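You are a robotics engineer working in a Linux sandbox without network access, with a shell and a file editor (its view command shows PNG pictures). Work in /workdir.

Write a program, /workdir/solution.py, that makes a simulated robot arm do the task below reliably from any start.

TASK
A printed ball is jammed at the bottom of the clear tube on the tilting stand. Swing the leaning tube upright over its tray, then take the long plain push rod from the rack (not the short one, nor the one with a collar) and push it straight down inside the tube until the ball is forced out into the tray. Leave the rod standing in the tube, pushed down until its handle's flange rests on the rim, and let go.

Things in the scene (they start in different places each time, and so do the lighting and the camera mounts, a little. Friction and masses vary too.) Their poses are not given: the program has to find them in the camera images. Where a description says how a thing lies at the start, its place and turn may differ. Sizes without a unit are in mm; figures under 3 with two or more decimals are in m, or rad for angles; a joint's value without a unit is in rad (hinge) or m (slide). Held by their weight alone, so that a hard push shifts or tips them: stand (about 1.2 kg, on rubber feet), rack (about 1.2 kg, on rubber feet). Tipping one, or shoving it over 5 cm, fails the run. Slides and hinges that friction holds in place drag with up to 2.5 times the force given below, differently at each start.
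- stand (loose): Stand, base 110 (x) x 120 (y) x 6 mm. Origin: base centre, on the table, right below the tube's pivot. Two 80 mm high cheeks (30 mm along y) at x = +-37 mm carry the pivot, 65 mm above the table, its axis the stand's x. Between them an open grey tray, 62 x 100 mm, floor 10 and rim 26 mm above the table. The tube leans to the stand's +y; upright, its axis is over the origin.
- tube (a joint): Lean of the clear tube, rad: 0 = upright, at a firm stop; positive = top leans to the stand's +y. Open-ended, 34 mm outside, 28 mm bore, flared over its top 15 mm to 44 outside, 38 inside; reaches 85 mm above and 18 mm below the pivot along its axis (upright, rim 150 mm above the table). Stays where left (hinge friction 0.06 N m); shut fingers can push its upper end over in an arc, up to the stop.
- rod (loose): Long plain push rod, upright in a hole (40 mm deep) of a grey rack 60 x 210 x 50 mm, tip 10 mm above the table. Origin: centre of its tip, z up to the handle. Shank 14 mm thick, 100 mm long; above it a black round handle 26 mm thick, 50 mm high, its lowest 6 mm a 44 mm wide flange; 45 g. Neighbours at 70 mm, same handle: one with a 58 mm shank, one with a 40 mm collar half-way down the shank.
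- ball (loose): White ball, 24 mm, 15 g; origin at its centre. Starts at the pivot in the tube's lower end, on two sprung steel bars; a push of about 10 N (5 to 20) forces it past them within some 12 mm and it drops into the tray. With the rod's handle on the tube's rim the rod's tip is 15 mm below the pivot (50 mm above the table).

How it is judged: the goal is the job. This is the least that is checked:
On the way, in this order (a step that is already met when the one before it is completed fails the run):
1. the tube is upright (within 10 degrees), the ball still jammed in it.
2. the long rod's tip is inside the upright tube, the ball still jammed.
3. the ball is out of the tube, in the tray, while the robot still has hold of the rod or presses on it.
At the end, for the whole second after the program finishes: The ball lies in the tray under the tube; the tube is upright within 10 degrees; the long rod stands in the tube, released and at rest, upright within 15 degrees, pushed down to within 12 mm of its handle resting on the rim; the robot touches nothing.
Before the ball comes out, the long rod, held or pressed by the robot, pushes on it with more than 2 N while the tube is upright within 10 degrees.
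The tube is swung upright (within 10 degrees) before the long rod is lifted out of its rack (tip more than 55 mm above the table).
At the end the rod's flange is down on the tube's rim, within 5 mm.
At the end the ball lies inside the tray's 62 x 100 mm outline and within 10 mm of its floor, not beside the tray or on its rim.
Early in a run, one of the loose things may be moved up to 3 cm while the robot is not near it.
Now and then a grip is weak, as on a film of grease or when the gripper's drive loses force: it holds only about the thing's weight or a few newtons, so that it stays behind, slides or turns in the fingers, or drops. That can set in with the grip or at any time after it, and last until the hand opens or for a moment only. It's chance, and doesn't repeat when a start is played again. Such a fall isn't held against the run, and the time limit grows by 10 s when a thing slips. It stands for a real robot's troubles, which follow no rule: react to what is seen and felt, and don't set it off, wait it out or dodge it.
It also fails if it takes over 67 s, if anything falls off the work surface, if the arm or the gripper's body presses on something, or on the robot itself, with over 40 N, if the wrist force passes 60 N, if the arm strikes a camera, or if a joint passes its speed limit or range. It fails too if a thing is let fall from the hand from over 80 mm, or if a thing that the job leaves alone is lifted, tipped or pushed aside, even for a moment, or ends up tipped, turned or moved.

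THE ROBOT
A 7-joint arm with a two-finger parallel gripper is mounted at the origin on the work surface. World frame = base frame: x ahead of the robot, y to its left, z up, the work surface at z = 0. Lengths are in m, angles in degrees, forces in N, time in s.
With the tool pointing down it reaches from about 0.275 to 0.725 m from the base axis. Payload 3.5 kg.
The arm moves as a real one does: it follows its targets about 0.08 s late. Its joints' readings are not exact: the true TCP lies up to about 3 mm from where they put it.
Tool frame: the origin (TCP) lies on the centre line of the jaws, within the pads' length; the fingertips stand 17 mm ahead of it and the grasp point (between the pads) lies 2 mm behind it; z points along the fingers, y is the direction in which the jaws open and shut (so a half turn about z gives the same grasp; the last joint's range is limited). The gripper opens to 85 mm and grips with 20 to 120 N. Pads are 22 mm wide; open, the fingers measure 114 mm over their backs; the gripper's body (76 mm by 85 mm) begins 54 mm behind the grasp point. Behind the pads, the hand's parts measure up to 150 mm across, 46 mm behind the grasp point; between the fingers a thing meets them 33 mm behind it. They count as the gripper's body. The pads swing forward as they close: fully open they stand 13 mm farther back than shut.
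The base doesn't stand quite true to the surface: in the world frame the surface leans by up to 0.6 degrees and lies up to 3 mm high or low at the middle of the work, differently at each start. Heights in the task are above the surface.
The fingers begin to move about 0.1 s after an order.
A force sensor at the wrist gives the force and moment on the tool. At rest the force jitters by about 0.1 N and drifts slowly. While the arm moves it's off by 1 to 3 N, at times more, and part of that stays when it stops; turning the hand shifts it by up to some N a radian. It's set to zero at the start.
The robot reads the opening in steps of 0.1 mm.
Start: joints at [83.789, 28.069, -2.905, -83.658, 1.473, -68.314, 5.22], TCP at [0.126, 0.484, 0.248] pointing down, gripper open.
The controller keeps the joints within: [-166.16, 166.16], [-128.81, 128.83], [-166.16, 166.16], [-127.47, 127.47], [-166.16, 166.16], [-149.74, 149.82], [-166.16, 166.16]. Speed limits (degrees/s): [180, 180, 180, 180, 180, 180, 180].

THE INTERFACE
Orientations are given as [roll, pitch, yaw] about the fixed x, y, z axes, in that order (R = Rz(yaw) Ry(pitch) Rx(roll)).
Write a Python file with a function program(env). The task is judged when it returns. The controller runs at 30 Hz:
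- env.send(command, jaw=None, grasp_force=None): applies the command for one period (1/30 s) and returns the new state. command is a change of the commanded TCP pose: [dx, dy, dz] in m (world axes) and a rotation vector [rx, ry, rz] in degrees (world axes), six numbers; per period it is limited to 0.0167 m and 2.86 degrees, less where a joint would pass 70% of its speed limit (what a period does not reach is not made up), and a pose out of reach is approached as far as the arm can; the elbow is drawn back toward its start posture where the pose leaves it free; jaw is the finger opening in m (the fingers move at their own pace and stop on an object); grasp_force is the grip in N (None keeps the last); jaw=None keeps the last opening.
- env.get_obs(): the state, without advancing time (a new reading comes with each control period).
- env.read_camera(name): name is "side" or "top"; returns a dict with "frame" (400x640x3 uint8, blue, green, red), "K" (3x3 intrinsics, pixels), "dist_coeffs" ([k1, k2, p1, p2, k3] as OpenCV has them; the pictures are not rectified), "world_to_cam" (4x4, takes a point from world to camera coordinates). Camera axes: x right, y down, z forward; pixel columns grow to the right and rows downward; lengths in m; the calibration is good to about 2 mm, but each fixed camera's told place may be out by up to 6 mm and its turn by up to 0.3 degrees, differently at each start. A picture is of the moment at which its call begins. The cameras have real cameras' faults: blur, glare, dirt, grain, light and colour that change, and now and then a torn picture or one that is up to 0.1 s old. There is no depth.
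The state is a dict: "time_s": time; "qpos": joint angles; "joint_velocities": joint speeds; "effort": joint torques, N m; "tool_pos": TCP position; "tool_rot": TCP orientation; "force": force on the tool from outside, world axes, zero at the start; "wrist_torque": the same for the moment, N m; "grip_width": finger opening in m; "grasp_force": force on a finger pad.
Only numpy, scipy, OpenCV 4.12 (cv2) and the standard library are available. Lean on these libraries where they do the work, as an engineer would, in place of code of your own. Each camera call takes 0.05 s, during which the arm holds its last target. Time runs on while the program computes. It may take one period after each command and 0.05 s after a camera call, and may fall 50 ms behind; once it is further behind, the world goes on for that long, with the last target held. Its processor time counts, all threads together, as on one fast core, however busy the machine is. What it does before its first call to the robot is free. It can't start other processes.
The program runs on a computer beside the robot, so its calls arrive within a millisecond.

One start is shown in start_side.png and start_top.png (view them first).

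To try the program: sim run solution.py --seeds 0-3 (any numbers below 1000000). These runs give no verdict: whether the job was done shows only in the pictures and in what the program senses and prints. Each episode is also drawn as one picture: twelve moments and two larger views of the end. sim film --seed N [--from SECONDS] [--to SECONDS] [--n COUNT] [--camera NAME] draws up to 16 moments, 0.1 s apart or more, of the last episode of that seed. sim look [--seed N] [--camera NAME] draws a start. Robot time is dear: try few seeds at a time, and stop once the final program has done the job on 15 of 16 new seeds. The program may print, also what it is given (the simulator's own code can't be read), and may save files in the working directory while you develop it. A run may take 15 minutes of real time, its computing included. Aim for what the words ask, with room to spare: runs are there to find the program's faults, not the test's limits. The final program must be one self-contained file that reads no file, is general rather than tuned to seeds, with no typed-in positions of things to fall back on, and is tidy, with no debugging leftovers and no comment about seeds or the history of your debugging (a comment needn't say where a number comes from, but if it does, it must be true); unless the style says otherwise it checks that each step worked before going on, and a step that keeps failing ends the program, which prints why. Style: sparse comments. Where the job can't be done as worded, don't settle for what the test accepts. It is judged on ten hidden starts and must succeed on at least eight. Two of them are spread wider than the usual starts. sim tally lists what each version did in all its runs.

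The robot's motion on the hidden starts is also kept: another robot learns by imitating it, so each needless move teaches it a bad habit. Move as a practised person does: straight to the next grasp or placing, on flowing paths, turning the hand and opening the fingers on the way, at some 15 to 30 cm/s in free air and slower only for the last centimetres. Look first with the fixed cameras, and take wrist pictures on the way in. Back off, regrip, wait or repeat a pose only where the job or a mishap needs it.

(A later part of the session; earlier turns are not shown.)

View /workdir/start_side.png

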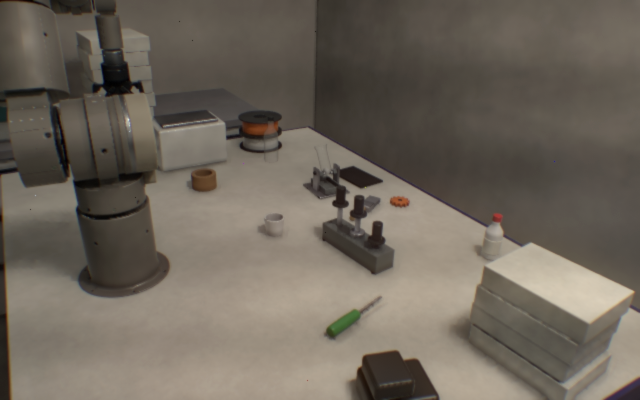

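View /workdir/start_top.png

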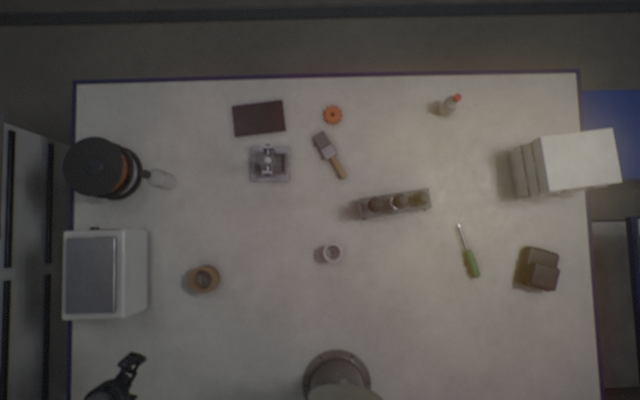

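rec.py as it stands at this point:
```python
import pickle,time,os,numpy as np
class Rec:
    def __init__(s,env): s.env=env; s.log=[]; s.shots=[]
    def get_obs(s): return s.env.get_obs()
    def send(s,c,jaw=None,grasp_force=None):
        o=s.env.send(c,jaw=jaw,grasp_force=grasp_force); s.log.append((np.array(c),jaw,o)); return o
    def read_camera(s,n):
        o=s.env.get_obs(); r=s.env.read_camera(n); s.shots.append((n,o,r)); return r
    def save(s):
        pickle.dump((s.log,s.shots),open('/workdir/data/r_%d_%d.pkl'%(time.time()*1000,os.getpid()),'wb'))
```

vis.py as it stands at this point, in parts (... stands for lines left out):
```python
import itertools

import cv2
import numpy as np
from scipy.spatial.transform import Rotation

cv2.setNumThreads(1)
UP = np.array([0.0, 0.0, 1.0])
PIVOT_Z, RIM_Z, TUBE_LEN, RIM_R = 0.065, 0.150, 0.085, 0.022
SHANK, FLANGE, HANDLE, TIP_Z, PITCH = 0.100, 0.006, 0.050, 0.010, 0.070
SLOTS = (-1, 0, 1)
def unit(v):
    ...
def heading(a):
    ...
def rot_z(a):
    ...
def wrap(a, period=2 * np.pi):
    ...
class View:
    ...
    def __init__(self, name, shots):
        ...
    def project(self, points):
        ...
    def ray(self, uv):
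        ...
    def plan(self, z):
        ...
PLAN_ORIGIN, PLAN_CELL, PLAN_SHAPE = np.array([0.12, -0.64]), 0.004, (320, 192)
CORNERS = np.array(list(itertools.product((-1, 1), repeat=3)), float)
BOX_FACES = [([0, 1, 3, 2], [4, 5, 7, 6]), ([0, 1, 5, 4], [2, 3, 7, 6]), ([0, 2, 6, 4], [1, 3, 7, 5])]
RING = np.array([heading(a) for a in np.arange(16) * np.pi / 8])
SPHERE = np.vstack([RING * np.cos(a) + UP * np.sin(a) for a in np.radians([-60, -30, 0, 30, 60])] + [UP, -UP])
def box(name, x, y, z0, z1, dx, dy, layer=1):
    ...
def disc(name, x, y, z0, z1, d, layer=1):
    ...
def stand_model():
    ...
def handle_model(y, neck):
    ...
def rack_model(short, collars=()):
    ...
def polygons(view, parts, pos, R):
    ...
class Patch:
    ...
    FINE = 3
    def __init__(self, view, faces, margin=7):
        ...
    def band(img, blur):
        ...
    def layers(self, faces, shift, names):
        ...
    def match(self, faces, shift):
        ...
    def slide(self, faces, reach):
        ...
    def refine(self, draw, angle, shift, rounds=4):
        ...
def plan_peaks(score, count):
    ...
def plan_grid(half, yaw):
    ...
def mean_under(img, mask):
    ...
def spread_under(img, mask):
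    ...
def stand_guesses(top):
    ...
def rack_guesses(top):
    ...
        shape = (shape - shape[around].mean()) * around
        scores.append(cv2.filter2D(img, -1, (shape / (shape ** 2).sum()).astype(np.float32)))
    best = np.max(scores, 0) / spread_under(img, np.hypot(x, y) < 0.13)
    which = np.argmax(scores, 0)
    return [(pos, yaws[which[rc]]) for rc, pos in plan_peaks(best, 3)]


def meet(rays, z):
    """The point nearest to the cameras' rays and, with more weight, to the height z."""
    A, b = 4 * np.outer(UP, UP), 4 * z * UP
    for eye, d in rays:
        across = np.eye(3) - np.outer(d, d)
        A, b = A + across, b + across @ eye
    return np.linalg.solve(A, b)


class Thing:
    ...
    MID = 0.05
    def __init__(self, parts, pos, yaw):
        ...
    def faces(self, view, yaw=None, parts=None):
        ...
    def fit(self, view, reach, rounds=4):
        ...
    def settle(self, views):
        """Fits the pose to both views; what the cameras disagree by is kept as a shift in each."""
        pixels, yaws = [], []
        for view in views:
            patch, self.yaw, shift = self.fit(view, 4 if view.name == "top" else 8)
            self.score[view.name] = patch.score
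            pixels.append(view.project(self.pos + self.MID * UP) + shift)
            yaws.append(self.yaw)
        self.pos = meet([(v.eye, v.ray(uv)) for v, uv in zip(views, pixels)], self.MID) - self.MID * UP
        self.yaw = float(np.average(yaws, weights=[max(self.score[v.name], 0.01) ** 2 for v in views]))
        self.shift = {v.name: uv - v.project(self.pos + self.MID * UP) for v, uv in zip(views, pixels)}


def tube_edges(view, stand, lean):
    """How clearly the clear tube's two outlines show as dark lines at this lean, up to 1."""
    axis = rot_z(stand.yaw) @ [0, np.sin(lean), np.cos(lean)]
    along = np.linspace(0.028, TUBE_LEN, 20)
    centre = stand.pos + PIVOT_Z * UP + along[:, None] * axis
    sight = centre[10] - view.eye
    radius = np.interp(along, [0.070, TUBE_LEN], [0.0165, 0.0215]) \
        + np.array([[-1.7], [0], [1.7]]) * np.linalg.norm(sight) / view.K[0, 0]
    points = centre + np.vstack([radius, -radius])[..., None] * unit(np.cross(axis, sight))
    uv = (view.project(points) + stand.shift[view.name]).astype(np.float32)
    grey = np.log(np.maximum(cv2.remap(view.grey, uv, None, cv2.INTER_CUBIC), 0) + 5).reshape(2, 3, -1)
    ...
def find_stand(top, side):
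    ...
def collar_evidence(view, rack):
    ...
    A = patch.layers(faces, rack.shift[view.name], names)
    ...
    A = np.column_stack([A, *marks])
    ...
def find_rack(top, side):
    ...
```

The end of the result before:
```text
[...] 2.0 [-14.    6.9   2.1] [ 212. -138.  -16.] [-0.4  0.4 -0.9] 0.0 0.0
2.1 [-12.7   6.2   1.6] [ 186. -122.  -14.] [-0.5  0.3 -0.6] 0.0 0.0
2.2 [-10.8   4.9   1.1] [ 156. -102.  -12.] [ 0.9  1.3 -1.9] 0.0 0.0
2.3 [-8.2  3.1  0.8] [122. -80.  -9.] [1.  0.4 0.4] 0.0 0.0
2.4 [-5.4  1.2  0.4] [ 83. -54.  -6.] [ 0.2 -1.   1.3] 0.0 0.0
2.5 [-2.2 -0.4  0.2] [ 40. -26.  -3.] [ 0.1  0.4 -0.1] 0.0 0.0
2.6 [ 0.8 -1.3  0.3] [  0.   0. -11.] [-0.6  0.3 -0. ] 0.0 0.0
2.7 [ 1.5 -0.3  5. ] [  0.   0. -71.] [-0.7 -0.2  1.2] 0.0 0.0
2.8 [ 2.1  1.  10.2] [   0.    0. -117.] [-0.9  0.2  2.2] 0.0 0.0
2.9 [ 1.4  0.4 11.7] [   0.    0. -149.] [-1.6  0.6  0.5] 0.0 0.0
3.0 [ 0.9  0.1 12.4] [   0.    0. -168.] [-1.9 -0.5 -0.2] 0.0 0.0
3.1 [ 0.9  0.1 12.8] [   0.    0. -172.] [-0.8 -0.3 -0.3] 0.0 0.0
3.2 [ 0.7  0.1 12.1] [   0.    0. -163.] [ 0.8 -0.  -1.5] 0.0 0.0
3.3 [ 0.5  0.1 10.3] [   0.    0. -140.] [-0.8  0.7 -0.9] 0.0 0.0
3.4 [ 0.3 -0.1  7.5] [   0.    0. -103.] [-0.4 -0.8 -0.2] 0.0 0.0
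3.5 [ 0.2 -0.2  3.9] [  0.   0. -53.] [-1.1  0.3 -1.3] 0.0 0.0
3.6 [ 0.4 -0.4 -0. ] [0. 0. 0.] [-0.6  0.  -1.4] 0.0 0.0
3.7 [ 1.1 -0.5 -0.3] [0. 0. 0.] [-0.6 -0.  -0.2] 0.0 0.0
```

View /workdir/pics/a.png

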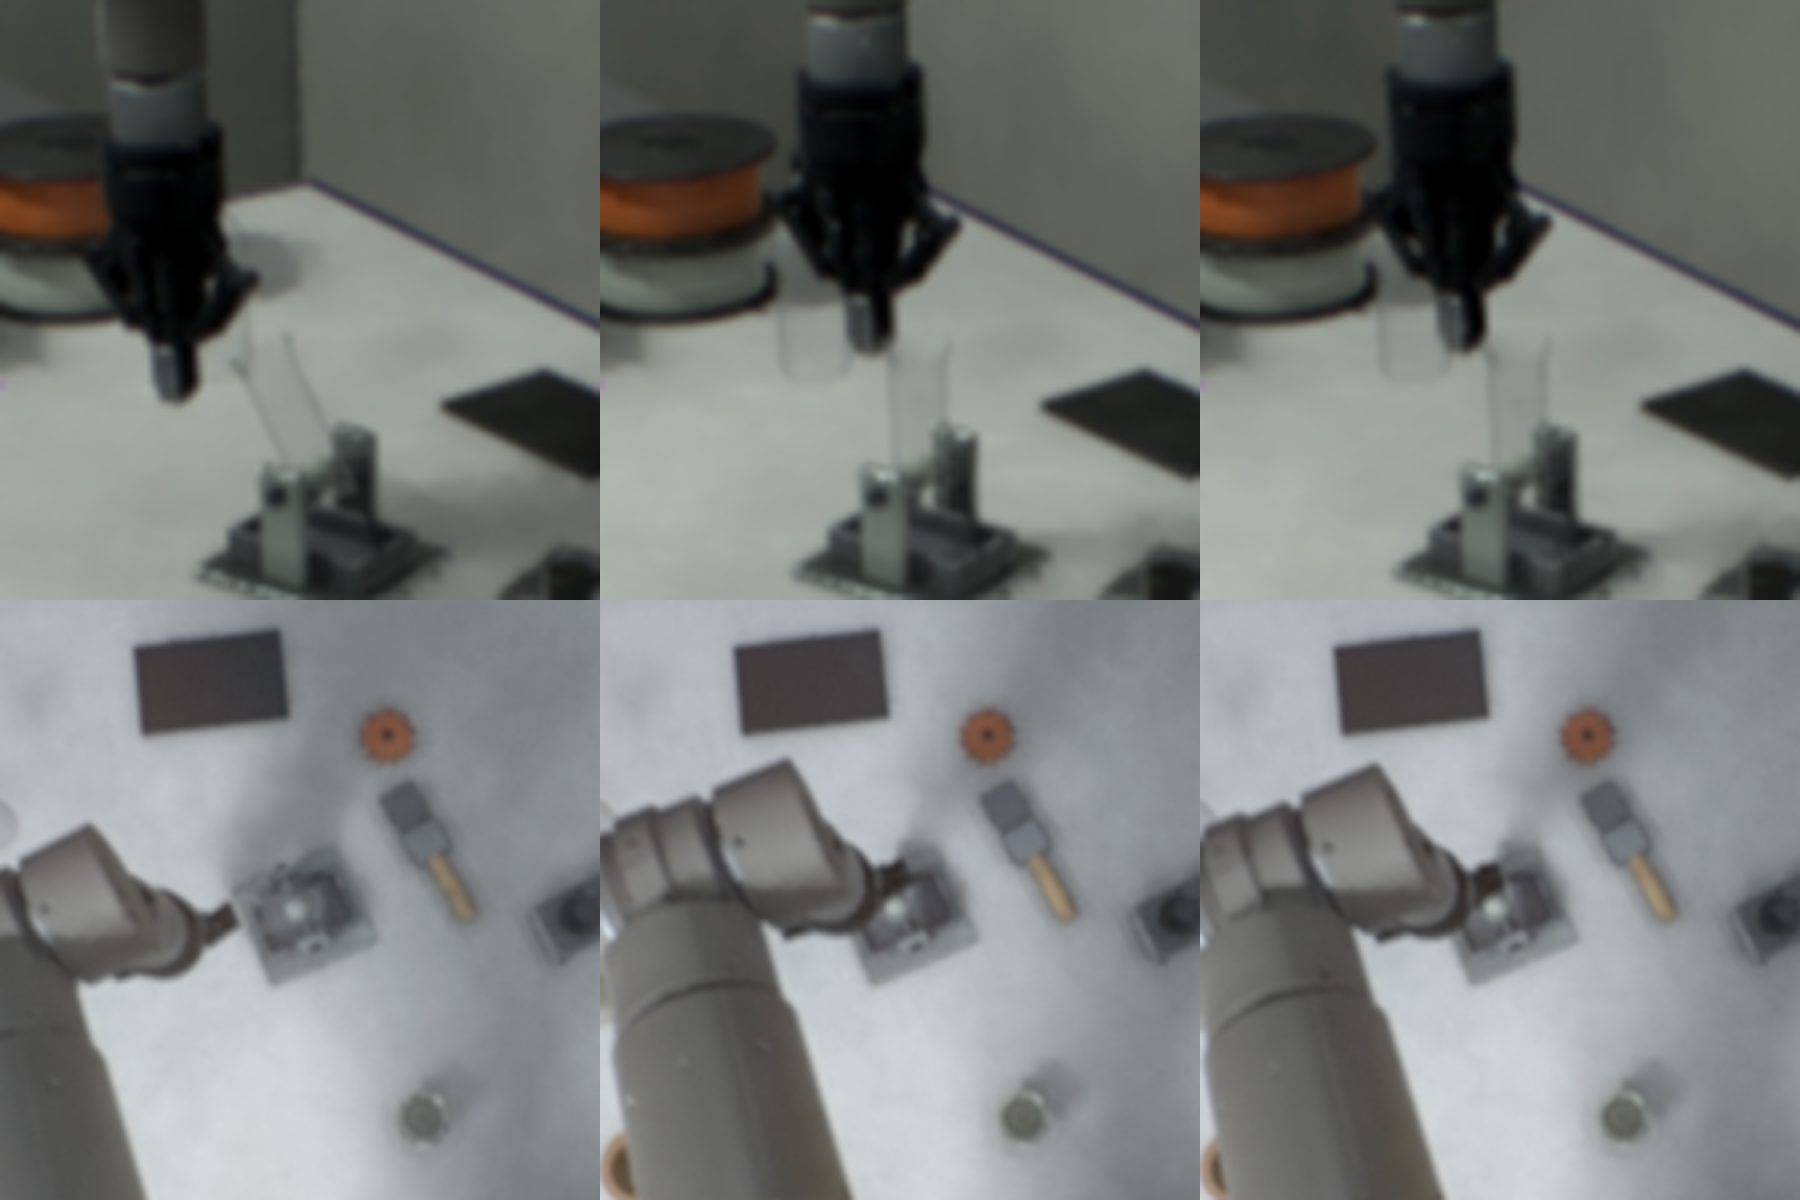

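```bash
cd /workdir; python3 - <<'E'
s=open('vis.py').read()
s=s.replace('''        self.shift = {v.name: uv - v.project(self.pos + self.MID * UP) for v, uv in zip(views, pixels)}
''','''        self.shift = {v.name: uv - v.project(self.pos + self.MID * UP) for v, uv in zip(views, pixels)}

    def sight(self, views):
        """Its place and yaw now, from those views that show it well; None if none does."""
        rays, yaws = [], []
        for view in views:
            patch, yaw, shift = self.fit(view, 14, rounds=3)
            if patch.score > 0.45 * self.score[view.name]:
                rays.append((view.eye, view.ray(view.project(self.pos + self.MID * UP) + shift - self.shift[view.name])))
                yaws.append(yaw)
        if not rays:
            return None
        return meet(rays, self.pos[2] + self.MID, 1000) - self.MID * UP, np.mean(yaws)
''').replace('''def meet(rays, z):
    """The point nearest to the cameras' rays and, with more weight, to the height z."""
    A, b = 4 * np.outer(UP, UP), 4 * z * UP''','''def meet(rays, z, weight=4):
    """The point nearest to the cameras' rays and, with more weight, to the height z."""
    A, b = weight * np.outer(UP, UP), weight * z * UP''')
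open('vis.py','w').write(s)
E
cat > act.py <<'E'


# ---------------------------------------------------------------- motion

DT, LAG, ACCEL, FREE, TURN_RATE = 1 / 30, 0.075, 0.7, 0.28, np.radians(65)


class Failure(Exception):
    pass


def down(yaw):
    return Rotation.from_euler("xyz", [np.pi, 0, yaw])


def rounded_path(points, speeds, radius):
    """Close samples along a polyline with rounded corners, and the speed allowed at each."""
    samples, limits = [points[0]], [speeds[0]]
    for i in range(1, len(points)):
        a, b = points[i - 1], points[i]
        c = points[i + 1] if i + 1 < len(points) else b
        first, second = np.linalg.norm(b - a), np.linalg.norm(c - b)
        enter = b + (a - b) * min(radius / (first + 1e-9), 0.5 if i > 1 else 0.9) * (second > 0)
        leave = b + (c - b) * min(radius / (second + 1e-9), 0.5)
        n = int(np.linalg.norm(enter - samples[-1]) / 0.002) + 1
        samples += list(np.linspace(samples[-1], enter, n + 1)[1:])
        limits += [speeds[i - 1]] * n
        if second > 0:
            u = np.linspace(0, 1, int(np.linalg.norm(leave - enter) / 0.002) + 3)[1:, None]
            samples += list((1 - u) ** 2 * enter + 2 * u * (1 - u) * b + u ** 2 * leave)
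            limits += list(speeds[i - 1] + u[:, 0] * (speeds[i] - speeds[i - 1]))
    samples, limits = np.array(samples), np.array(limits)
    keep = np.append(True, np.linalg.norm(np.diff(samples, axis=0), axis=1) > 1e-6)
    return samples[keep], limits[keep]


class Arm:
    def __init__(self, env):
        self.env, self.obs = env, env.get_obs()
        self.pos = self.obs["tool_pos"].copy()
        self.rot = Rotation.from_euler("xyz", self.obs["tool_rot"], degrees=True)
        self.velocity = np.zeros(3)
        self.jaw = self.grip = None
        self.forces = deque([self.obs["force"]], maxlen=30)

    @property
    def tcp(self):
        return self.obs["tool_pos"]

    @property
    def yaw(self):
        return self.rot.as_euler("xyz")[2]

    def force(self, samples=2):
        return np.mean(list(self.forces)[-samples:], axis=0)

    def step(self, shift=np.zeros(3), rot=None):
        rot = self.rot if rot is None else rot
        turn = (rot * self.rot.inv()).as_rotvec(degrees=True)
        self.obs = self.env.send(np.concatenate([shift, turn]), jaw=self.jaw, grasp_force=self.grip)
        self.pos, self.rot, self.velocity = self.pos + shift, rot, shift / DT
        self.forces.append(self.obs["force"])

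    def steer(self, velocity, accel=ACCEL):
        change = velocity - self.velocity
        change *= min(1, accel * DT / (np.linalg.norm(change) + 1e-9))
        self.step((self.velocity + change) * DT)

    def brake(self):
        while np.linalg.norm(self.velocity) > 1e-6:
            self.steer(np.zeros(3), 1.5)

    def hold(self, ticks):
        for _ in range(ticks):
            self.step()

    def move(self, legs, rot=None, end_speed=0.0, radius=0.06, turn=(0.0, 0.85), watch=None):
        """Flows through legs of (point, speed), turning over the given share of the way. watch(distance left)
        is called each period; the move ends early, returning False, when it gives True."""
        path, limit = rounded_path([self.pos] + [p for p, _ in legs], [v for _, v in legs], radius)
        if len(path) < 2:
            return True
        ds = np.linalg.norm(np.diff(path, axis=0), axis=1)
        s = np.append(0, np.cumsum(ds))
        bend = np.linalg.norm(np.diff(np.diff(path, axis=0) / ds[:, None], axis=0), axis=1) * 2 / (ds[1:] + ds[:-1])
        limit[1:-1] = np.minimum(limit[1:-1], np.sqrt(1.5 * ACCEL / (bend + 1e-6)))
        start = self.rot
        swing = np.zeros(3) if rot is None else (rot * start.inv()).as_rotvec()
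        share = np.clip((s / s[-1] - turn[0]) / (turn[1] - turn[0]), 0, 1)
        share = share * share * (3 - 2 * share)
        limit = np.minimum(limit, TURN_RATE / (np.gradient(share, s) * np.linalg.norm(swing) + 1e-6))
        limit[-1] = end_speed
        for i in range(len(ds) - 1, -1, -1):
            limit[i] = min(limit[i], np.sqrt(limit[i + 1] ** 2 + 2 * ACCEL * ds[i]))
        done, speed = 0.0, np.linalg.norm(self.velocity)
        while done < s[-1]:
            speed = max(min(speed + ACCEL * DT, np.interp(done + speed * DT / 2, s, limit)), 0.005)
            done = min(done + speed * DT, s[-1])
            point = np.array([np.interp(done, s, axis) for axis in path.T])
            self.step(point - self.pos, Rotation.from_rotvec(swing * np.interp(done, s, share)) * start)
            if watch and watch(s[-1] - done):
                return False
        self.velocity = unit(path[-1] - path[-2]) * end_speed
        return True


def yield_to(force, deadband, gain=0.004, most=0.02):
    """A sideways velocity that gives way to the part of a force beyond the deadband."""
    side = force * [1, 1, 0]
    size = np.linalg.norm(side)
    return side / (size + 1e-9) * min(max(size - deadband, 0) * gain, most)


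# ---------------------------------------------------------------- the job

FINGER_BACK = 0.007
GRIP_ABOVE_TIP = SHANK + FLANGE + 0.023
CLEAR_Z = 0.205


class Job:
    def __init__(self, env):
        self.env, self.arm = env, Arm(env)
        self.offset = np.zeros(3)

    def look(self, *names, shots=1):
        return [View(name, [self.env.read_camera(name) for _ in range(shots)]) for name in names]

    def survey(self):
        for shots in (1, 3, 3):
            views = self.look("top", "side", shots=shots)
            self.stand, self.rack = find_stand(*views), find_rack(*views)
            if self.stand and self.rack:
                self.first = views
                return
        raise Failure("the stand and the rack were not both found")

    def relocate(self, thing):
        for _ in range(3):
            seen = thing.sight(self.look("top", "side"))
            if seen:
                thing.pos, thing.yaw = seen
                return
        raise Failure("lost sight of the stand or the rack")

    def has_moved(self, thing):
        seen = thing.sight(self.look("side"))
        log('glance', None if seen is None else ((seen[0]-thing.pos)*1e3).round(1))
        return seen is None or np.linalg.norm(seen[0] - thing.pos) > 0.005

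    def approach(self, thing, plan, glance_at, **how):
        """Follows plan(), glancing at the thing on the way in and aiming anew if it has been moved."""
        pending = [glance_at]

        def watch(left):
            return bool(pending) and left < pending[0] and pending.pop() and self.has_moved(thing)

        if not self.arm.move(*plan(True), watch=watch, **how):
            self.arm.brake()
            self.relocate(thing)
            log('moved', thing.pos, thing.yaw)
            self.arm.move(*plan(False), **{**how, "turn": (0.0, 0.5)})

    def swing_tube(self):
        arm, stand = self.arm, self.stand

        def pusher(lean, gap=0.0):
            y = TUBE_LEN * np.sin(lean) + RIM_R * np.cos(lean) + FINGER_BACK + gap
            z = PIVOT_Z + TUBE_LEN * np.cos(lean) - RIM_R * np.sin(lean) + 0.002
            return stand.pos + rot_z(stand.yaw) @ [0, y, z]

        def plan(first):
            entry = pusher(np.radians(50), 0.016)
            legs = [(np.append(entry[:2], max(min(arm.pos[2], 0.23), CLEAR_Z) if first else arm.pos[2]), FREE), (entry - 0.006 * UP, 0.2)]
            legs += [(pusher(np.radians(a)), v) for a, v in ((44, 0.10), (32, 0.08), (20, 0.08), (8, 0.05))]
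            return legs, down(wrap(stand.yaw, np.pi))

        arm.jaw = 0.0
        self.approach(stand, plan, 0.19, end_speed=0.02, turn=(0.0, 0.65))
        outward = rot_z(stand.yaw)[:, 1]
        upright = pusher(0.0)
        drag = [f @ outward for f in list(arm.forces)[-7:]]
        while True:
            arm.steer(-0.02 * outward + 4 * (upright[2] - arm.pos[2]) * UP)
            drag.append(arm.obs["force"] @ outward)
            base = np.median(drag[-14:-2])
            if np.mean(drag[-2:]) > base + 1.6 and drag[-1] > base + 1.8:
                arm.hold(2)
                if arm.force() @ outward > base + 1.8:
                    break
            if (arm.tcp - upright) @ outward < -0.018:
                raise Failure("the tube's stop was not felt")
        self.offset = outward * ((arm.tcp - upright) @ outward + 0.001)
        log('stop', (arm.tcp - upright) @ outward * 1e3, base, np.round(drag[-8:], 1), arm.force() @ outward, 'yaw', np.degrees(stand.yaw))

    def take_rod(self):
        arm, rack = self.arm, self.rack
        slot = min(rack.collar, key=rack.collar.get)
        outward = rot_z(self.stand.yaw)[:, 1]

        def plan(first):
            grip = rack.pos + self.offset + rot_z(rack.yaw) @ [0, slot * PITCH, TIP_Z + GRIP_ABOVE_TIP]
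            legs = [(np.append(grip[:2], CLEAR_Z + 0.02), FREE), (grip + 0.02 * UP, 0.2), (grip, 0.08)]
            if first:
                legs[:0] = [(arm.pos + 0.008 * outward + 0.012 * UP, 0.12), (np.append((arm.pos + 0.008 * outward)[:2], CLEAR_Z + 0.02), FREE)]
            across = wrap(rack.yaw + np.pi / 2 - self.carry_yaw, np.pi)
            return legs, down(self.carry_yaw + across - np.clip(across, -0.5, 0.5))

        sight = self.stand.pos - self.first[1].eye
        self.carry_yaw = np.arctan2(sight[1], sight[0]) - np.pi / 2
        self.opening = True
        step = arm.step
        def stepper(*a, **k):
            if arm.pos[2] > 0.185: arm.jaw = 0.056
            step(*a, **k)
        arm.step = stepper
        self.approach(rack, plan, 0.14, radius=0.04, turn=(0.1, 0.8))
        arm.step = step
        arm.jaw, arm.grip = 0.0, 60
        arm.hold(5)
        zero = arm.force(2)
        p0 = arm.tcp
        for _ in range(14):
            arm.step(yield_to(arm.force(1) - zero, 0.7) * DT)
            log('close', arm.obs['grip_width'], round(arm.obs['grasp_force'], 1), (arm.force(1) - zero).round(1), ((arm.tcp - p0) * 1e3).round(1))

    def insert(self):
        arm = self.arm
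        axis = self.stand.pos + self.offset
        high = GRIP_ABOVE_TIP + 0.195
        arm.move([(np.append(arm.pos[:2], high), FREE), (np.append(axis[:2], high), FREE), (axis + (RIM_Z + GRIP_ABOVE_TIP + 0.012) * UP, 0.15)],
                 down(self.carry_yaw), end_speed=0.06, radius=0.04, turn=(0.25, 0.9))
        zero = arm.force(10)
        self.look('side')
        while True:
            f = arm.force(1) - zero
            tip = arm.tcp[2] - GRIP_ABOVE_TIP
            v = np.interp(tip, [0.080, 0.092], [0.025, 0.07]) * np.clip(1.1 - f[2] / 25, 0.15, 1)
            arm.steer(yield_to(f, 1.5) - v * UP)
            log('ins %.1f %.1f' % (tip * 1e3, (arm.pos[2] - GRIP_ABOVE_TIP) * 1e3), f.round(1), ((arm.tcp - axis)[:2] * 1e3).round(1), arm.obs['grip_width'], round(arm.obs['grasp_force']))
            if f[2] > (24 if tip < 0.11 else 6) or tip < 0.025:
                break
        for _ in range(4):
            arm.step(); log((arm.force(1) - zero).round(1), arm.tcp[2] - GRIP_ABOVE_TIP)
        self.look('side')
        arm.jaw = 0.056
        arm.hold(8)
        arm.move([(arm.pos + 0.08 * UP, 0.2)])
        self.look('side', 'top')

    def run(self):
        self.survey()
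        log(self.stand.pos, self.rack.pos, self.rack.collar)
        self.swing_tube()
        self.take_rod()
        self.insert()


def program(env):
    try:
        Job(env).run()
    except Failure as why:
        print("Stopped:", why)
E
cat > mk.sh <<'E'
sed 's/^import itertools/import itertools\nfrom collections import deque/' vis.py | cat - act.py > core.py
cat core.py - > dev.py <<'F'

import sys; sys.path.insert(0,'/workdir')
from rec import Rec
_program=program
def log(*a): print('%.2f'%_env.get_obs()['time_s'],*a)
def program(env):
    global _env
    _env=Rec(env)
    try: _program(_env)
    finally: _env.save()
F
E
sh mk.sh; rm data/r_*; sim run dev.py --seeds 1 --film
```

```text
seed 1: ran (15.75 s, 0.22 s of it while the program computed)
  peaks (forces smoothed over 0.04 s; joint_speed as a share of its limit): {'wrist_N': 35.58, 'joint_speed': 0.24}
  printed:
    0.32 [ 0.56474126  0.12775876 -0.00150802] [ 0.58065864 -0.21713005 -0.00170931] {-1: np.float64(1.094479527911349), 0: np.float64(-0.2470932424283846)}
    2.23 glance [-0.2 -0.2  0. ]
    4.70 stop -1.544835796453286 1.6166312632620663 [2.1 1.6 1.8 1.9 1.9 1.9 3.6 5.2] 6.583685171919944 yaw 23.485027937735605
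    6.38 glance [-0.1 -0.   0. ]
    7.55 close 0.04284 0.0 [-0.1 -0.2  0.2] [ 0.  -0.   0.2]
    7.58 close 0.037842 0.0 [0.  0.  0.4] [ 0.1 -0.   0.4]
    7.62 close 0.032725000000000004 0.3 [-0.2 -0.2  0.3] [ 0.1 -0.1  0.6]
    7.65 close 0.027727 0.5 [ 0.3 -0.2  0.6] [ 0.2 -0.1  0.7]
    7.68 close 0.024752 58.6 [-1.5 -3.8  0.6] [-0.2 -0.7  1. ]
    7.72 close 0.024752 58.5 [-0.2 -0.9 -0.4] [-0.3 -0.8  1.1]
    7.75 close 0.024752 58.6 [-0.4 -1.5  1.5] [-0.3 -0.9  1. ]
    7.78 close 0.024752 58.5 [-0.6 -1.7  0.3] [-0.3 -0.8  1. ]
    7.82 close 0.024752 58.5 [-0.7 -1.2  0.5] [-0.3 -0.9  1. ]
    7.85 close 0.024752 58.5 [-0.6 -0.8  0.8] [-0.3 -0.9  1. ]
    7.88 close 0.024752 58.5 [-0.5 -1.   0.2] [-0.3 -1.   1. ]
    7.92 close 0.024752 58.5 [-0.6 -1.1  0.2] [-0.3 -1.   1. ]
    7.95 close 0.024752 58.5 [-0.4 -1.   0.3] [-0.3 -1.   1. ]
    7.98 close 0.024752 58.5 [-0.5 -1.1  0.2] [-0.3 -1.   1. ]
    10.50 ins 166.3 158.2 [-1.  -0.9 -2.7] [ 0.  -1.6] 0.024752 59
    10.53 ins 160.2 155.8 [-0.3 -0.2 -2.7] [ 0.5 -1.4] 0.024752 59
    10.57 ins 159.9 153.5 [-1.  -0.3 -1.8] [ 1.5 -1.2] 0.024752 59
    10.60 ins 159.7 151.2 [-0.6 -0.2 -1.1] [ 2.4 -0.9] 0.024752 59
    10.63 ins 158.7 148.8 [ 1.1 -0.1 -0.4] [ 2.7 -0.6] 0.024752 59
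    10.67 ins 156.6 146.5 [ 0.2 -0.5 -1.2] [ 2.5 -0.5] 0.024752 59
    10.70 ins 153.8 144.2 [-1.  -0.2 -1. ] [ 1.9 -0.6] 0.024752 59
    10.73 ins 150.8 141.8 [-0.8 -0.6 -0.7] [ 1.5 -0.7] 0.024752 59
    10.77 ins 147.8 139.5 [-1.1 -0.6 -1.8] [ 1.2 -0.7] 0.024752 59
    10.80 ins 145.1 137.2 [-1.7  0.4 -1.8] [ 1.1 -0.6] 0.024752 59
    10.83 ins 142.5 134.8 [-1.3  0.8 -1.7] [ 1.1 -0.6] 0.024752 59
    10.87 ins 140.0 132.5 [-1.6  1.3 -0.9] [ 1.2 -0.5] 0.024752 59
    10.90 ins 137.7 130.2 [-1.6 -0.  -0.9] [ 1.2 -0.5] 0.024752 59
    10.93 ins 135.4 127.8 [-0.5  0.2 -0.5] [ 1.3 -0.4] 0.024752 59
    10.97 ins 133.2 125.5 [-0.3  0.1 -0.5] [ 1.2 -0.4] 0.024752 59
    11.00 ins 130.8 123.2 [-0.5  0.2  0.1] [ 1.2 -0.3] 0.024752 59
    11.03 ins 128.5 120.8 [-0.5 -1.1 -0.9] [ 1.2 -0.3] 0.024752 59
    11.07 ins 126.2 118.5 [-1.2 -0.7 -0.5] [ 1.2 -0.3] 0.024752 59
    11.10 ins 123.8 116.2 [-1.6 -0.1 -0.5] [ 1.2 -0.3] 0.024752 59
    11.13 ins 121.5 113.8 [-1.1 -0.3 -1. ] [ 1.2 -0.3] 0.024752 59
    11.17 ins 119.1 111.5 [-0.6 -0.1 -1.7] [ 1.2 -0.3] 0.024752 59
    11.20 ins 116.8 109.2 [-0.7 -0.4 -1. ] [ 1.1 -0.3] 0.024752 59
    11.23 ins 114.4 106.8 [-1.1 -0.1 -0.6] [ 1.2 -0.3] 0.024752 59
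    11.27 ins 112.1 104.5 [-0.7  0.3 -0.9] [ 1.1 -0.3] 0.024752 59
    11.30 ins 109.8 102.2 [-0.1 -0.3 -1.2] [ 1.1 -0.3] 0.024752 59
    11.33 ins 107.4 99.8 [-0.9  0.5 -1. ] [ 1.1 -0.3] 0.024752 59
    11.37 ins 105.1 97.5 [-0.6  1.1 -0.9] [ 1.2 -0.3] 0.024752 59
    11.40 ins 102.7 95.2 [ 0.2  0.2 -0.3] [ 1.2 -0.3] 0.024752 59
    11.43 ins 100.4 92.8 [-0.1 -0.6 -2.2] [ 1.2 -0.3] 0.024752 59
    11.47 ins 98.1 90.5 [-1.2 -1.1 -2.1] [ 1.2 -0.3] 0.024752 59
    11.50 ins 95.7 88.2 [ 0.2 -0.6 -1.8] [ 1.1 -0.3] 0.024752 59
    11.53 ins 93.4 85.8 [-0.7 -0.6 -1.5] [ 1.1 -0.3] 0.024752 59
    11.57 ins 91.1 83.6 [-0.6 -1.3 -1.2] [ 1.1 -0.3] 0.024752 59
    11.60 ins 88.7 81.7 [-0.7 -0.5 -1.5] [ 1.1 -0.3] 0.024752 59
    11.63 ins 86.4 80.0 [-1.7 -0.1 -1.6] [ 1.1 -0.3] 0.024752 59
    11.67 ins 84.1 78.7 [-1.5 -0.7 -1.5] [ 1.  -0.3] 0.024752 59
    11.70 ins 82.0 77.6 [-1.4 -1.3 -1.8] [ 0.8 -0.4] 0.024752 59
    11.73 ins 80.2 76.8 [-1.1 -0.3 -2.6] [ 0.7 -0.4] 0.024752 59
    11.77 ins 78.7 75.9 [-0.3 -0.7 -1.8] [ 0.7 -0.4] 0.024752 59
    11.80 ins 77.5 75.1 [-0.5 -0.1 -1.5] [ 0.8 -0.4] 0.024752 59
    11.83 ins 76.7 74.3 [-0.7 -0.  -1.5] [ 0.9 -0.4] 0.024752 59
    11.87 ins 76.1 73.4 [-0.7 -0.6 -0.6] [ 1.1 -0.4] 0.024752 59
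    11.90 ins 75.5 72.6 [-1.  -0.6 -0.7] [ 1.2 -0.4] 0.024752 59
    11.93 ins 74.9 71.8 [-0.6 -0.1 -0.2] [ 1.4 -0.4] 0.024752 59
    11.97 ins 74.3 70.9 [-0.4 -0.6  2.8] [ 1.6 -0.4] 0.024752 59
    12.00 ins 73.8 70.2 [-0.3 -0.9  6. ] [ 1.9 -0.5] 0.024752 59
    12.03 ins 73.4 69.5 [-0.  -0.8  6.1] [ 2.  -0.5] 0.024752 59
    12.07 ins 72.8 68.8 [-0.1 -0.6  7.4] [ 2.  -0.5] 0.024752 59
    12.10 ins 72.0 68.1 [-0.3 -0.2  6.4] [ 2.  -0.5] 0.024752 59
    12.13 ins 71.2 67.4 [0.1 0.2 6.1] [ 2.  -0.5] 0.024752 59
    12.17 ins 70.5 66.7 [-0.5 -0.1  6. ] [ 2.  -0.5] 0.024752 59
    12.20 ins 69.8 66.0 [-0.4  0.2  5.5] [ 1.9 -0.4] 0.024752 59
    12.23 ins 69.0 65.2 [-0.6  0.2  5.6] [ 1.9 -0.4] 0.024752 59
    12.27 ins 68.2 64.5 [-0.8  0.7  4.7] [ 1.8 -0.4] 0.024752 59
    12.30 ins 67.4 63.7 [-0.4  0.3  3.3] [ 1.7 -0.3] 0.024752 59
    12.33 ins 66.5 62.9 [ 0.  -0.2  3.3] [ 1.6 -0.3] 0.024752 59
    12.37 ins 65.6 62.0 [ 0.3 -0.9  1.6] [ 1.4 -0.3] 0.024752 59
    12.40 ins 64.6 61.2 [-0.6 -0.7  0.3] [ 1.2 -0.3] 0.024752 59
    12.43 ins 63.5 60.4 [-0.  -0.7 -0.3] [ 0.9 -0.3] 0.024752 59
    12.47 ins 62.4 59.5 [-0.8 -0.9 -0.7] [ 0.8 -0.3] 0.024752 59
    12.50 ins 61.3 58.7 [-0.8  0.2 -0.6] [ 0.8 -0.3] 0.024752 60
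    12.53 ins 60.4 57.9 [-1.1 -0.  -0.3] [ 0.8 -0.4] 0.024752 60
    12.57 ins 59.6 57.0 [-0.8 -0.3 -0.5] [ 0.9 -0.4] 0.024752 60
    12.60 ins 58.8 56.2 [-0.4 -0.  -0.6] [ 0.9 -0.4] 0.024633000000000002 61
    12.63 ins 58.0 55.4 [-0.7  0.3 -0.7] [ 1.  -0.4] 0.024633000000000002 61
    12.67 ins 57.3 54.5 [-0.7  0.  -0.5] [ 1.  -0.4] 0.024633000000000002 61
    12.70 ins 56.5 53.7 [-0.5 -0.1 -0.1] [ 1.  -0.4] 0.024633000000000002 61
    12.73 ins 55.7 52.9 [-1.  -0.2 -0.1] [ 1.  -0.4] 0.024633000000000002 61
    12.77 ins 54.9 52.0 [-0.9 -0.6 -0.4] [ 1.  -0.4] 0.024633000000000002 62
    12.80 ins 54.1 51.2 [-1.3 -0.7 -0.6] [ 1.  -0.4] 0.024633000000000002 62
    12.83 ins 53.2 50.4 [-0.7 -0.4 -1.2] [ 1.  -0.4] 0.024633000000000002 62
    12.87 ins 52.4 49.5 [-0.1 -0.3 -1.1] [ 1.  -0.4] 0.024633000000000002 62
    12.90 ins 51.6 48.7 [-0.1 -0.2 -1.4] [ 1.  -0.4] 0.024633000000000002 62
    12.93 ins 50.7 47.9 [ 0.6  0.  -1.2] [ 1.  -0.4] 0.024633000000000002 62
    12.97 ins 49.9 47.0 [ 0.2  0.  -0.8] [ 1.  -0.4] 0.024633000000000002 62
    13.00 ins 49.1 46.2 [-0.4 -0.  -0.7] [ 1.  -0.4] 0.024633000000000002 63
    13.03 ins 48.3 45.6 [-1.6 -0.4  9.9] [ 1.4 -0.4] 0.024633000000000002 63
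    13.07 ins 48.2 45.1 [-3.2  0.  11.5] [ 1.5 -0.4] 0.024633000000000002 63
    13.10 ins 48.1 44.7 [-4.8  0.7 16.5] [ 1.7 -0.4] 0.024633000000000002 64
    13.13 ins 48.0 44.6 [-6.6  1.3 24.2] [ 1.7 -0.5] 0.024633000000000002 64
    13.17 [-6.7  1.  29.4] 0.04792362660872204
    13.20 [-6.5  0.7 33.1] 0.04786119374000647
    13.23 [-6.   0.9 33.9] 0.04784015506001835
    13.27 [-6.1  1.3 34.8] 0.04782303148957526
seed 1 drawn, picture: /workdir/pics/film_19_1.png
1 run
```

View /workdir/pics/film_19_1.png

```bash
cd /workdir; cat > go.sh <<'E'
# usage: go.sh tag seeds...
tag=$1; shift; mkdir -p runs
for s in "$@"; do sim run dev.py --seeds $s --film > runs/$tag$s.txt; mv data/r_* runs/$tag$s.pkl; grep -v -E ' (ins|close) |^ *[0-9.]+ \[ *-?[0-9.]+ +-?[0-9.]+ +-?[0-9.]+ *\] 0' runs/$tag$s.txt | grep -v -E 'printed:|^1 run'; done
E
mkdir -p runs; mv data/r_* runs/a1.pkl; sh go.sh a 0 2 3 5 12 14 9 11
cat > pl.py <<'E'
import pickle,sys,cv2,numpy as np
rows=[]
for n in sys.argv[1:]:
    log,sh=pickle.load(open(f'runs/{n}.pkl','rb'))
    t=np.array([l[2]['time_s'] for l in log]); im=np.full((220,1800,3),255,np.uint8); sx=1800/max(t[-1],16)
    def P(y,sc,col,o=190): cv2.polylines(im,[np.c_[t*sx,o-np.array(y)*sc].astype(np.int32)],False,col,1,cv2.LINE_AA)
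    for k in range(0,40,5): cv2.line(im,(0,190-k*5),(1800,190-k*5),(225,225,225))
    for k in range(int(t[-1])+1): cv2.putText(im,str(k),(int(k*sx),215),0,.35,(0,0,0))
    F=np.array([l[2]['force'] for l in log])
    P(F[:,0],5,(0,0,255));P(F[:,1],5,(0,170,0));P(F[:,2],5,(255,0,0))
    P([l[2]['tool_pos'][2] for l in log],500,(0,0,0));P([l[2]['grip_width'] for l in log],2000,(200,0,200));P([l[2]['grasp_force'] for l in log],2,(0,160,255))
    cv2.putText(im,n,(5,15),0,.5,(0,0,0)); rows.append(im)
cv2.imwrite('pics/p.png',np.vstack(rows))
E
python3 pl.py a0 a2 a3 a5 a12 a14 a9 a11
```

View /workdir/pics/p.png

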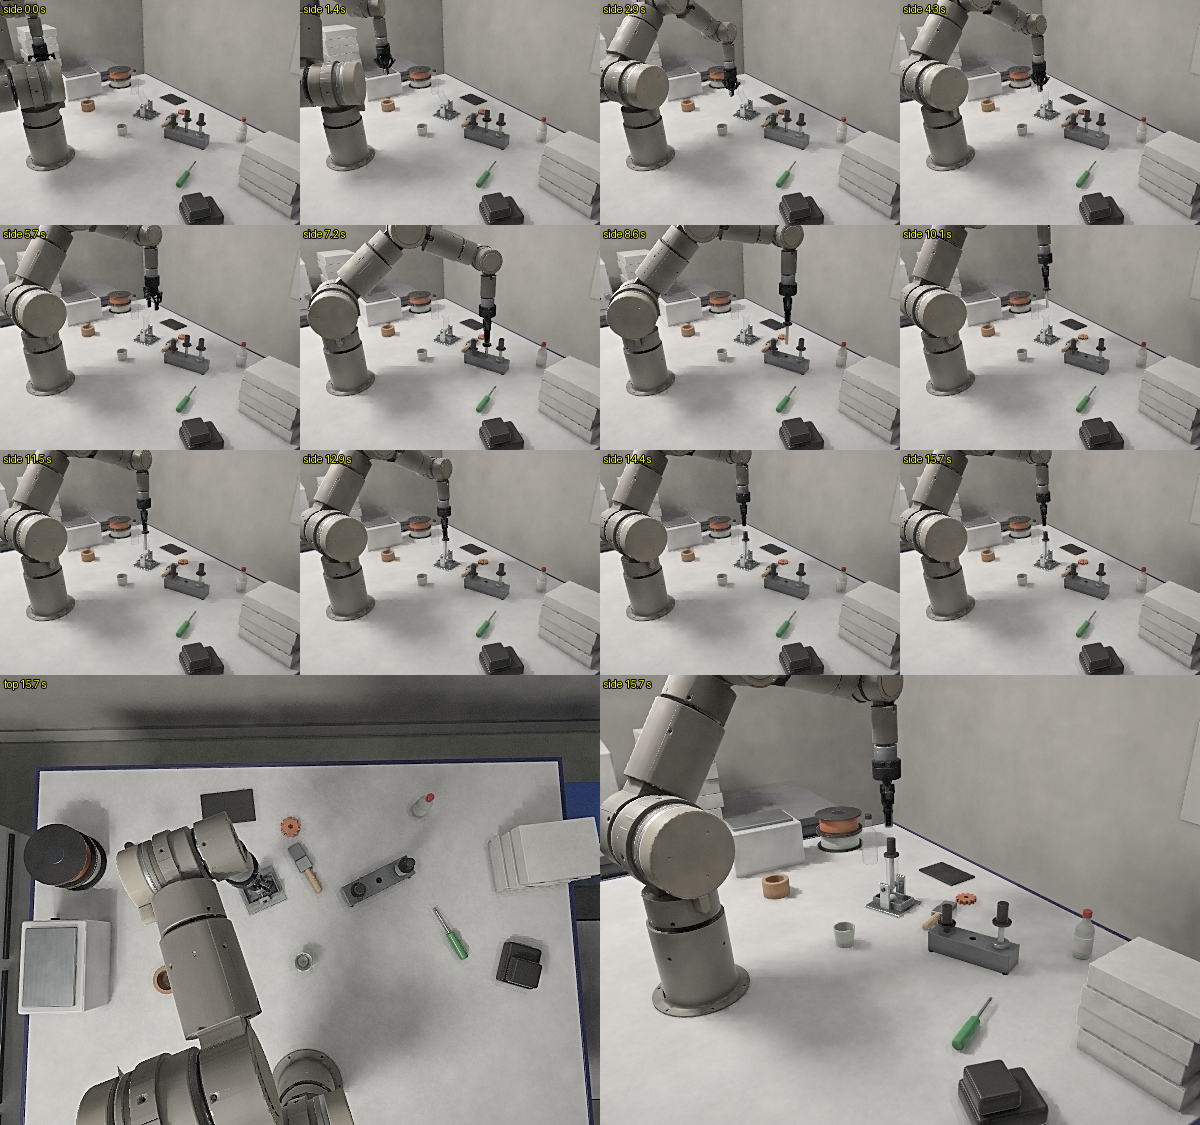

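```text
seed 0: ran (17.29 s, 0.19 s of it while the program computed)
  peaks (forces smoothed over 0.04 s; joint_speed as a share of its limit): {'wrist_N': 17.43, 'joint_speed': 0.23}
    0.29 [ 0.55258118  0.0611879  -0.00071399] [ 0.52238277 -0.22056686 -0.00071399] {-1: np.float64(0.0017178170557443986), 0: np.float64(1.6987749385123199)}
    2.77 glance [ 0.1  0.7 -0. ]
    5.24 stop 0.1064408102080617 -0.181372355861034 [ 0.4 -0.2 -0.  -0.1 -0.2 -0.1  1.6  2.5] 3.38115259765542 yaw -25.90062247855865
    6.92 glance [0.2 0.3 0. ]
seed 0 drawn, picture: /workdir/pics/film_20_0.png
seed 2: ran (17.03 s, 0.23 s of it while the program computed)
  peaks (forces smoothed over 0.04 s; joint_speed as a share of its limit): {'wrist_N': 27.38, 'joint_speed': 0.24}
    0.33 [4.65925720e-01 2.50225593e-01 6.54906330e-05] [ 5.75729563e-01 -1.60224795e-01  3.72960468e-04] {-1: np.float64(-0.36833215194914337), 1: np.float64(1.308025525825931)}
    2.05 glance [-0.4 -0.3  0. ]
    4.32 stop 4.957497049162699 0.15417662893085093 [-0.2 -0.9 -0.7  0.7  0.9  1.3  1.8  2. ] 2.3691406773962207 yaw -1.995646368032865
    6.50 glance [-0.  -0.1 -0. ]
seed 2 drawn, picture: /workdir/pics/film_21_2.png
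seed 3: ran (15.16 s, 0.36 s of it while the program computed)
  peaks (forces smoothed over 0.04 s; joint_speed as a share of its limit): {'wrist_N': 35.83, 'joint_speed': 0.25}
    0.46 [ 0.41213303  0.17815266 -0.00157967] [ 0.46225524 -0.21399226 -0.0009008 ] {-1: np.float64(3.438860539010363), 1: np.float64(-0.7109620469947503)}
    1.81 glance [1. 3. 0.]
    3.88 stop 6.405703733412296 1.010630643847732 [1.1 1.  0.6 1.1 1.  1.6 3.2 3.9] 4.316833024222686 yaw 36.50992427341352
    6.06 glance [0.1 0.2 0. ]
seed 3 drawn, picture: /workdir/pics/film_22_3.png
seed 5: ran (16.21 s, 0.24 s of it while the program computed)
  peaks (forces smoothed over 0.04 s; joint_speed as a share of its limit): {'wrist_N': 33.2, 'joint_speed': 0.38}
    0.34 [6.45994831e-01 8.35414637e-02 1.71058201e-04] [ 4.48431157e-01 -2.39650595e-01 -3.94713204e-04] {0: np.float64(0.7179697050005119), 1: np.float64(-0.02543241195281508)}
    2.96 glance [-0.7 -1.  -0. ]
    5.39 stop 0.06071973601136074 1.6876385004842334 [2.  2.  1.8 1.7 1.3 1.7 3.7 4.9] 5.478792053300111 yaw -23.635977861412062
    7.01 glance [-0.   0.2  0. ]
seed 5 drawn, picture: /workdir/pics/film_23_5.png
seed 12: ran (17.12 s, 0.29 s of it while the program computed)
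  peaks (forces smoothed over 0.04 s; joint_speed as a share of its limit): {'wrist_N': 33.37, 'joint_speed': 0.44}
    0.39 [ 5.64581763e-01  2.87048243e-01 -3.60020466e-04] [ 4.58252741e-01 -1.11284068e-01  5.91551311e-05] {-1: np.float64(-0.25191025792322674), 1: np.float64(0.5835639299712542)}
    2.71 glance [0.5 1.1 0. ]
    5.14 stop 0.5015767798896877 2.271764966212075 [1.5 2.  2.1 2.7 2.3 2.6 4.6 5.3] 5.2253511241084025 yaw -28.434225499778258
    7.29 glance [ 0.1 -0.1 -0. ]
seed 12 drawn, picture: /workdir/pics/film_24_12.png
seed 14: ran (15.06 s, 0.53 s of it while the program computed)
  peaks (forces smoothed over 0.04 s; joint_speed as a share of its limit): {'wrist_N': 7.73, 'joint_speed': 0.72}
    0.62 [ 0.65818773  0.26176551 -0.00094313] [ 0.56614809 -0.28075719 -0.00058137] {0: np.float64(1.0582480567677657), 1: np.float64(-0.2902778500046492)}
    2.67 glance [0.6 1.1 0. ]
    5.14 stop -1.3389625495455413 2.594364561388689 [2.4 2.9 2.8 2.8 2.7 2.5 4.4 5.5] 6.671623828613732 yaw 20.650913056220514
    7.39 glance [-0.1 -0.2  0. ]
seed 14 drawn, picture: /workdir/pics/film_25_14.png
seed 9: ran (16.36 s, 0.23 s of it while the program computed)
  peaks (forces smoothed over 0.04 s; joint_speed as a share of its limit): {'wrist_N': 36.11, 'joint_speed': 0.43}
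    0.33 [ 0.57344915  0.17965206 -0.00082259] [ 0.53430388 -0.28294992 -0.00063843] {0: np.float64(0.19520915171608885), 1: np.float64(0.7477800630871593)}
    2.21 glance [0.6 0.8 0. ]
    4.54 stop 3.228253372988566 9.126716906418963 [ 8.6  9.3  9.4 10.  10.3 10.7 10.7 11.1] 11.046674104428888 yaw 18.19844700637266
    6.62 glance [0.1 0.2 0. ]
seed 9 drawn, picture: /workdir/pics/film_26_9.png
seed 11: ran (16.7 s, 0.2 s of it while the program computed)
  peaks (forces smoothed over 0.04 s; joint_speed as a share of its limit): {'wrist_N': 30.12, 'joint_speed': 0.51}
    0.30 [5.03725280e-01 1.15829889e-01 3.59943893e-04] [ 6.46116054e-01 -2.16021845e-01  5.35385933e-04] {-1: np.float64(-0.1659930782192951), 0: np.float64(1.4388689702242763)}
    3.02 glance [-0.7 -1.1  0. ]
    5.18 stop 6.3473020507845215 1.1093006055658603 [1.1 1.4 1.6 1.1 1.3 2.4 3.2 3. ] 3.886378578239218 yaw -50.92385059244861
    7.03 glance [-0.   0.3  0. ]
seed 11 drawn, picture: /workdir/pics/film_27_11.png
```

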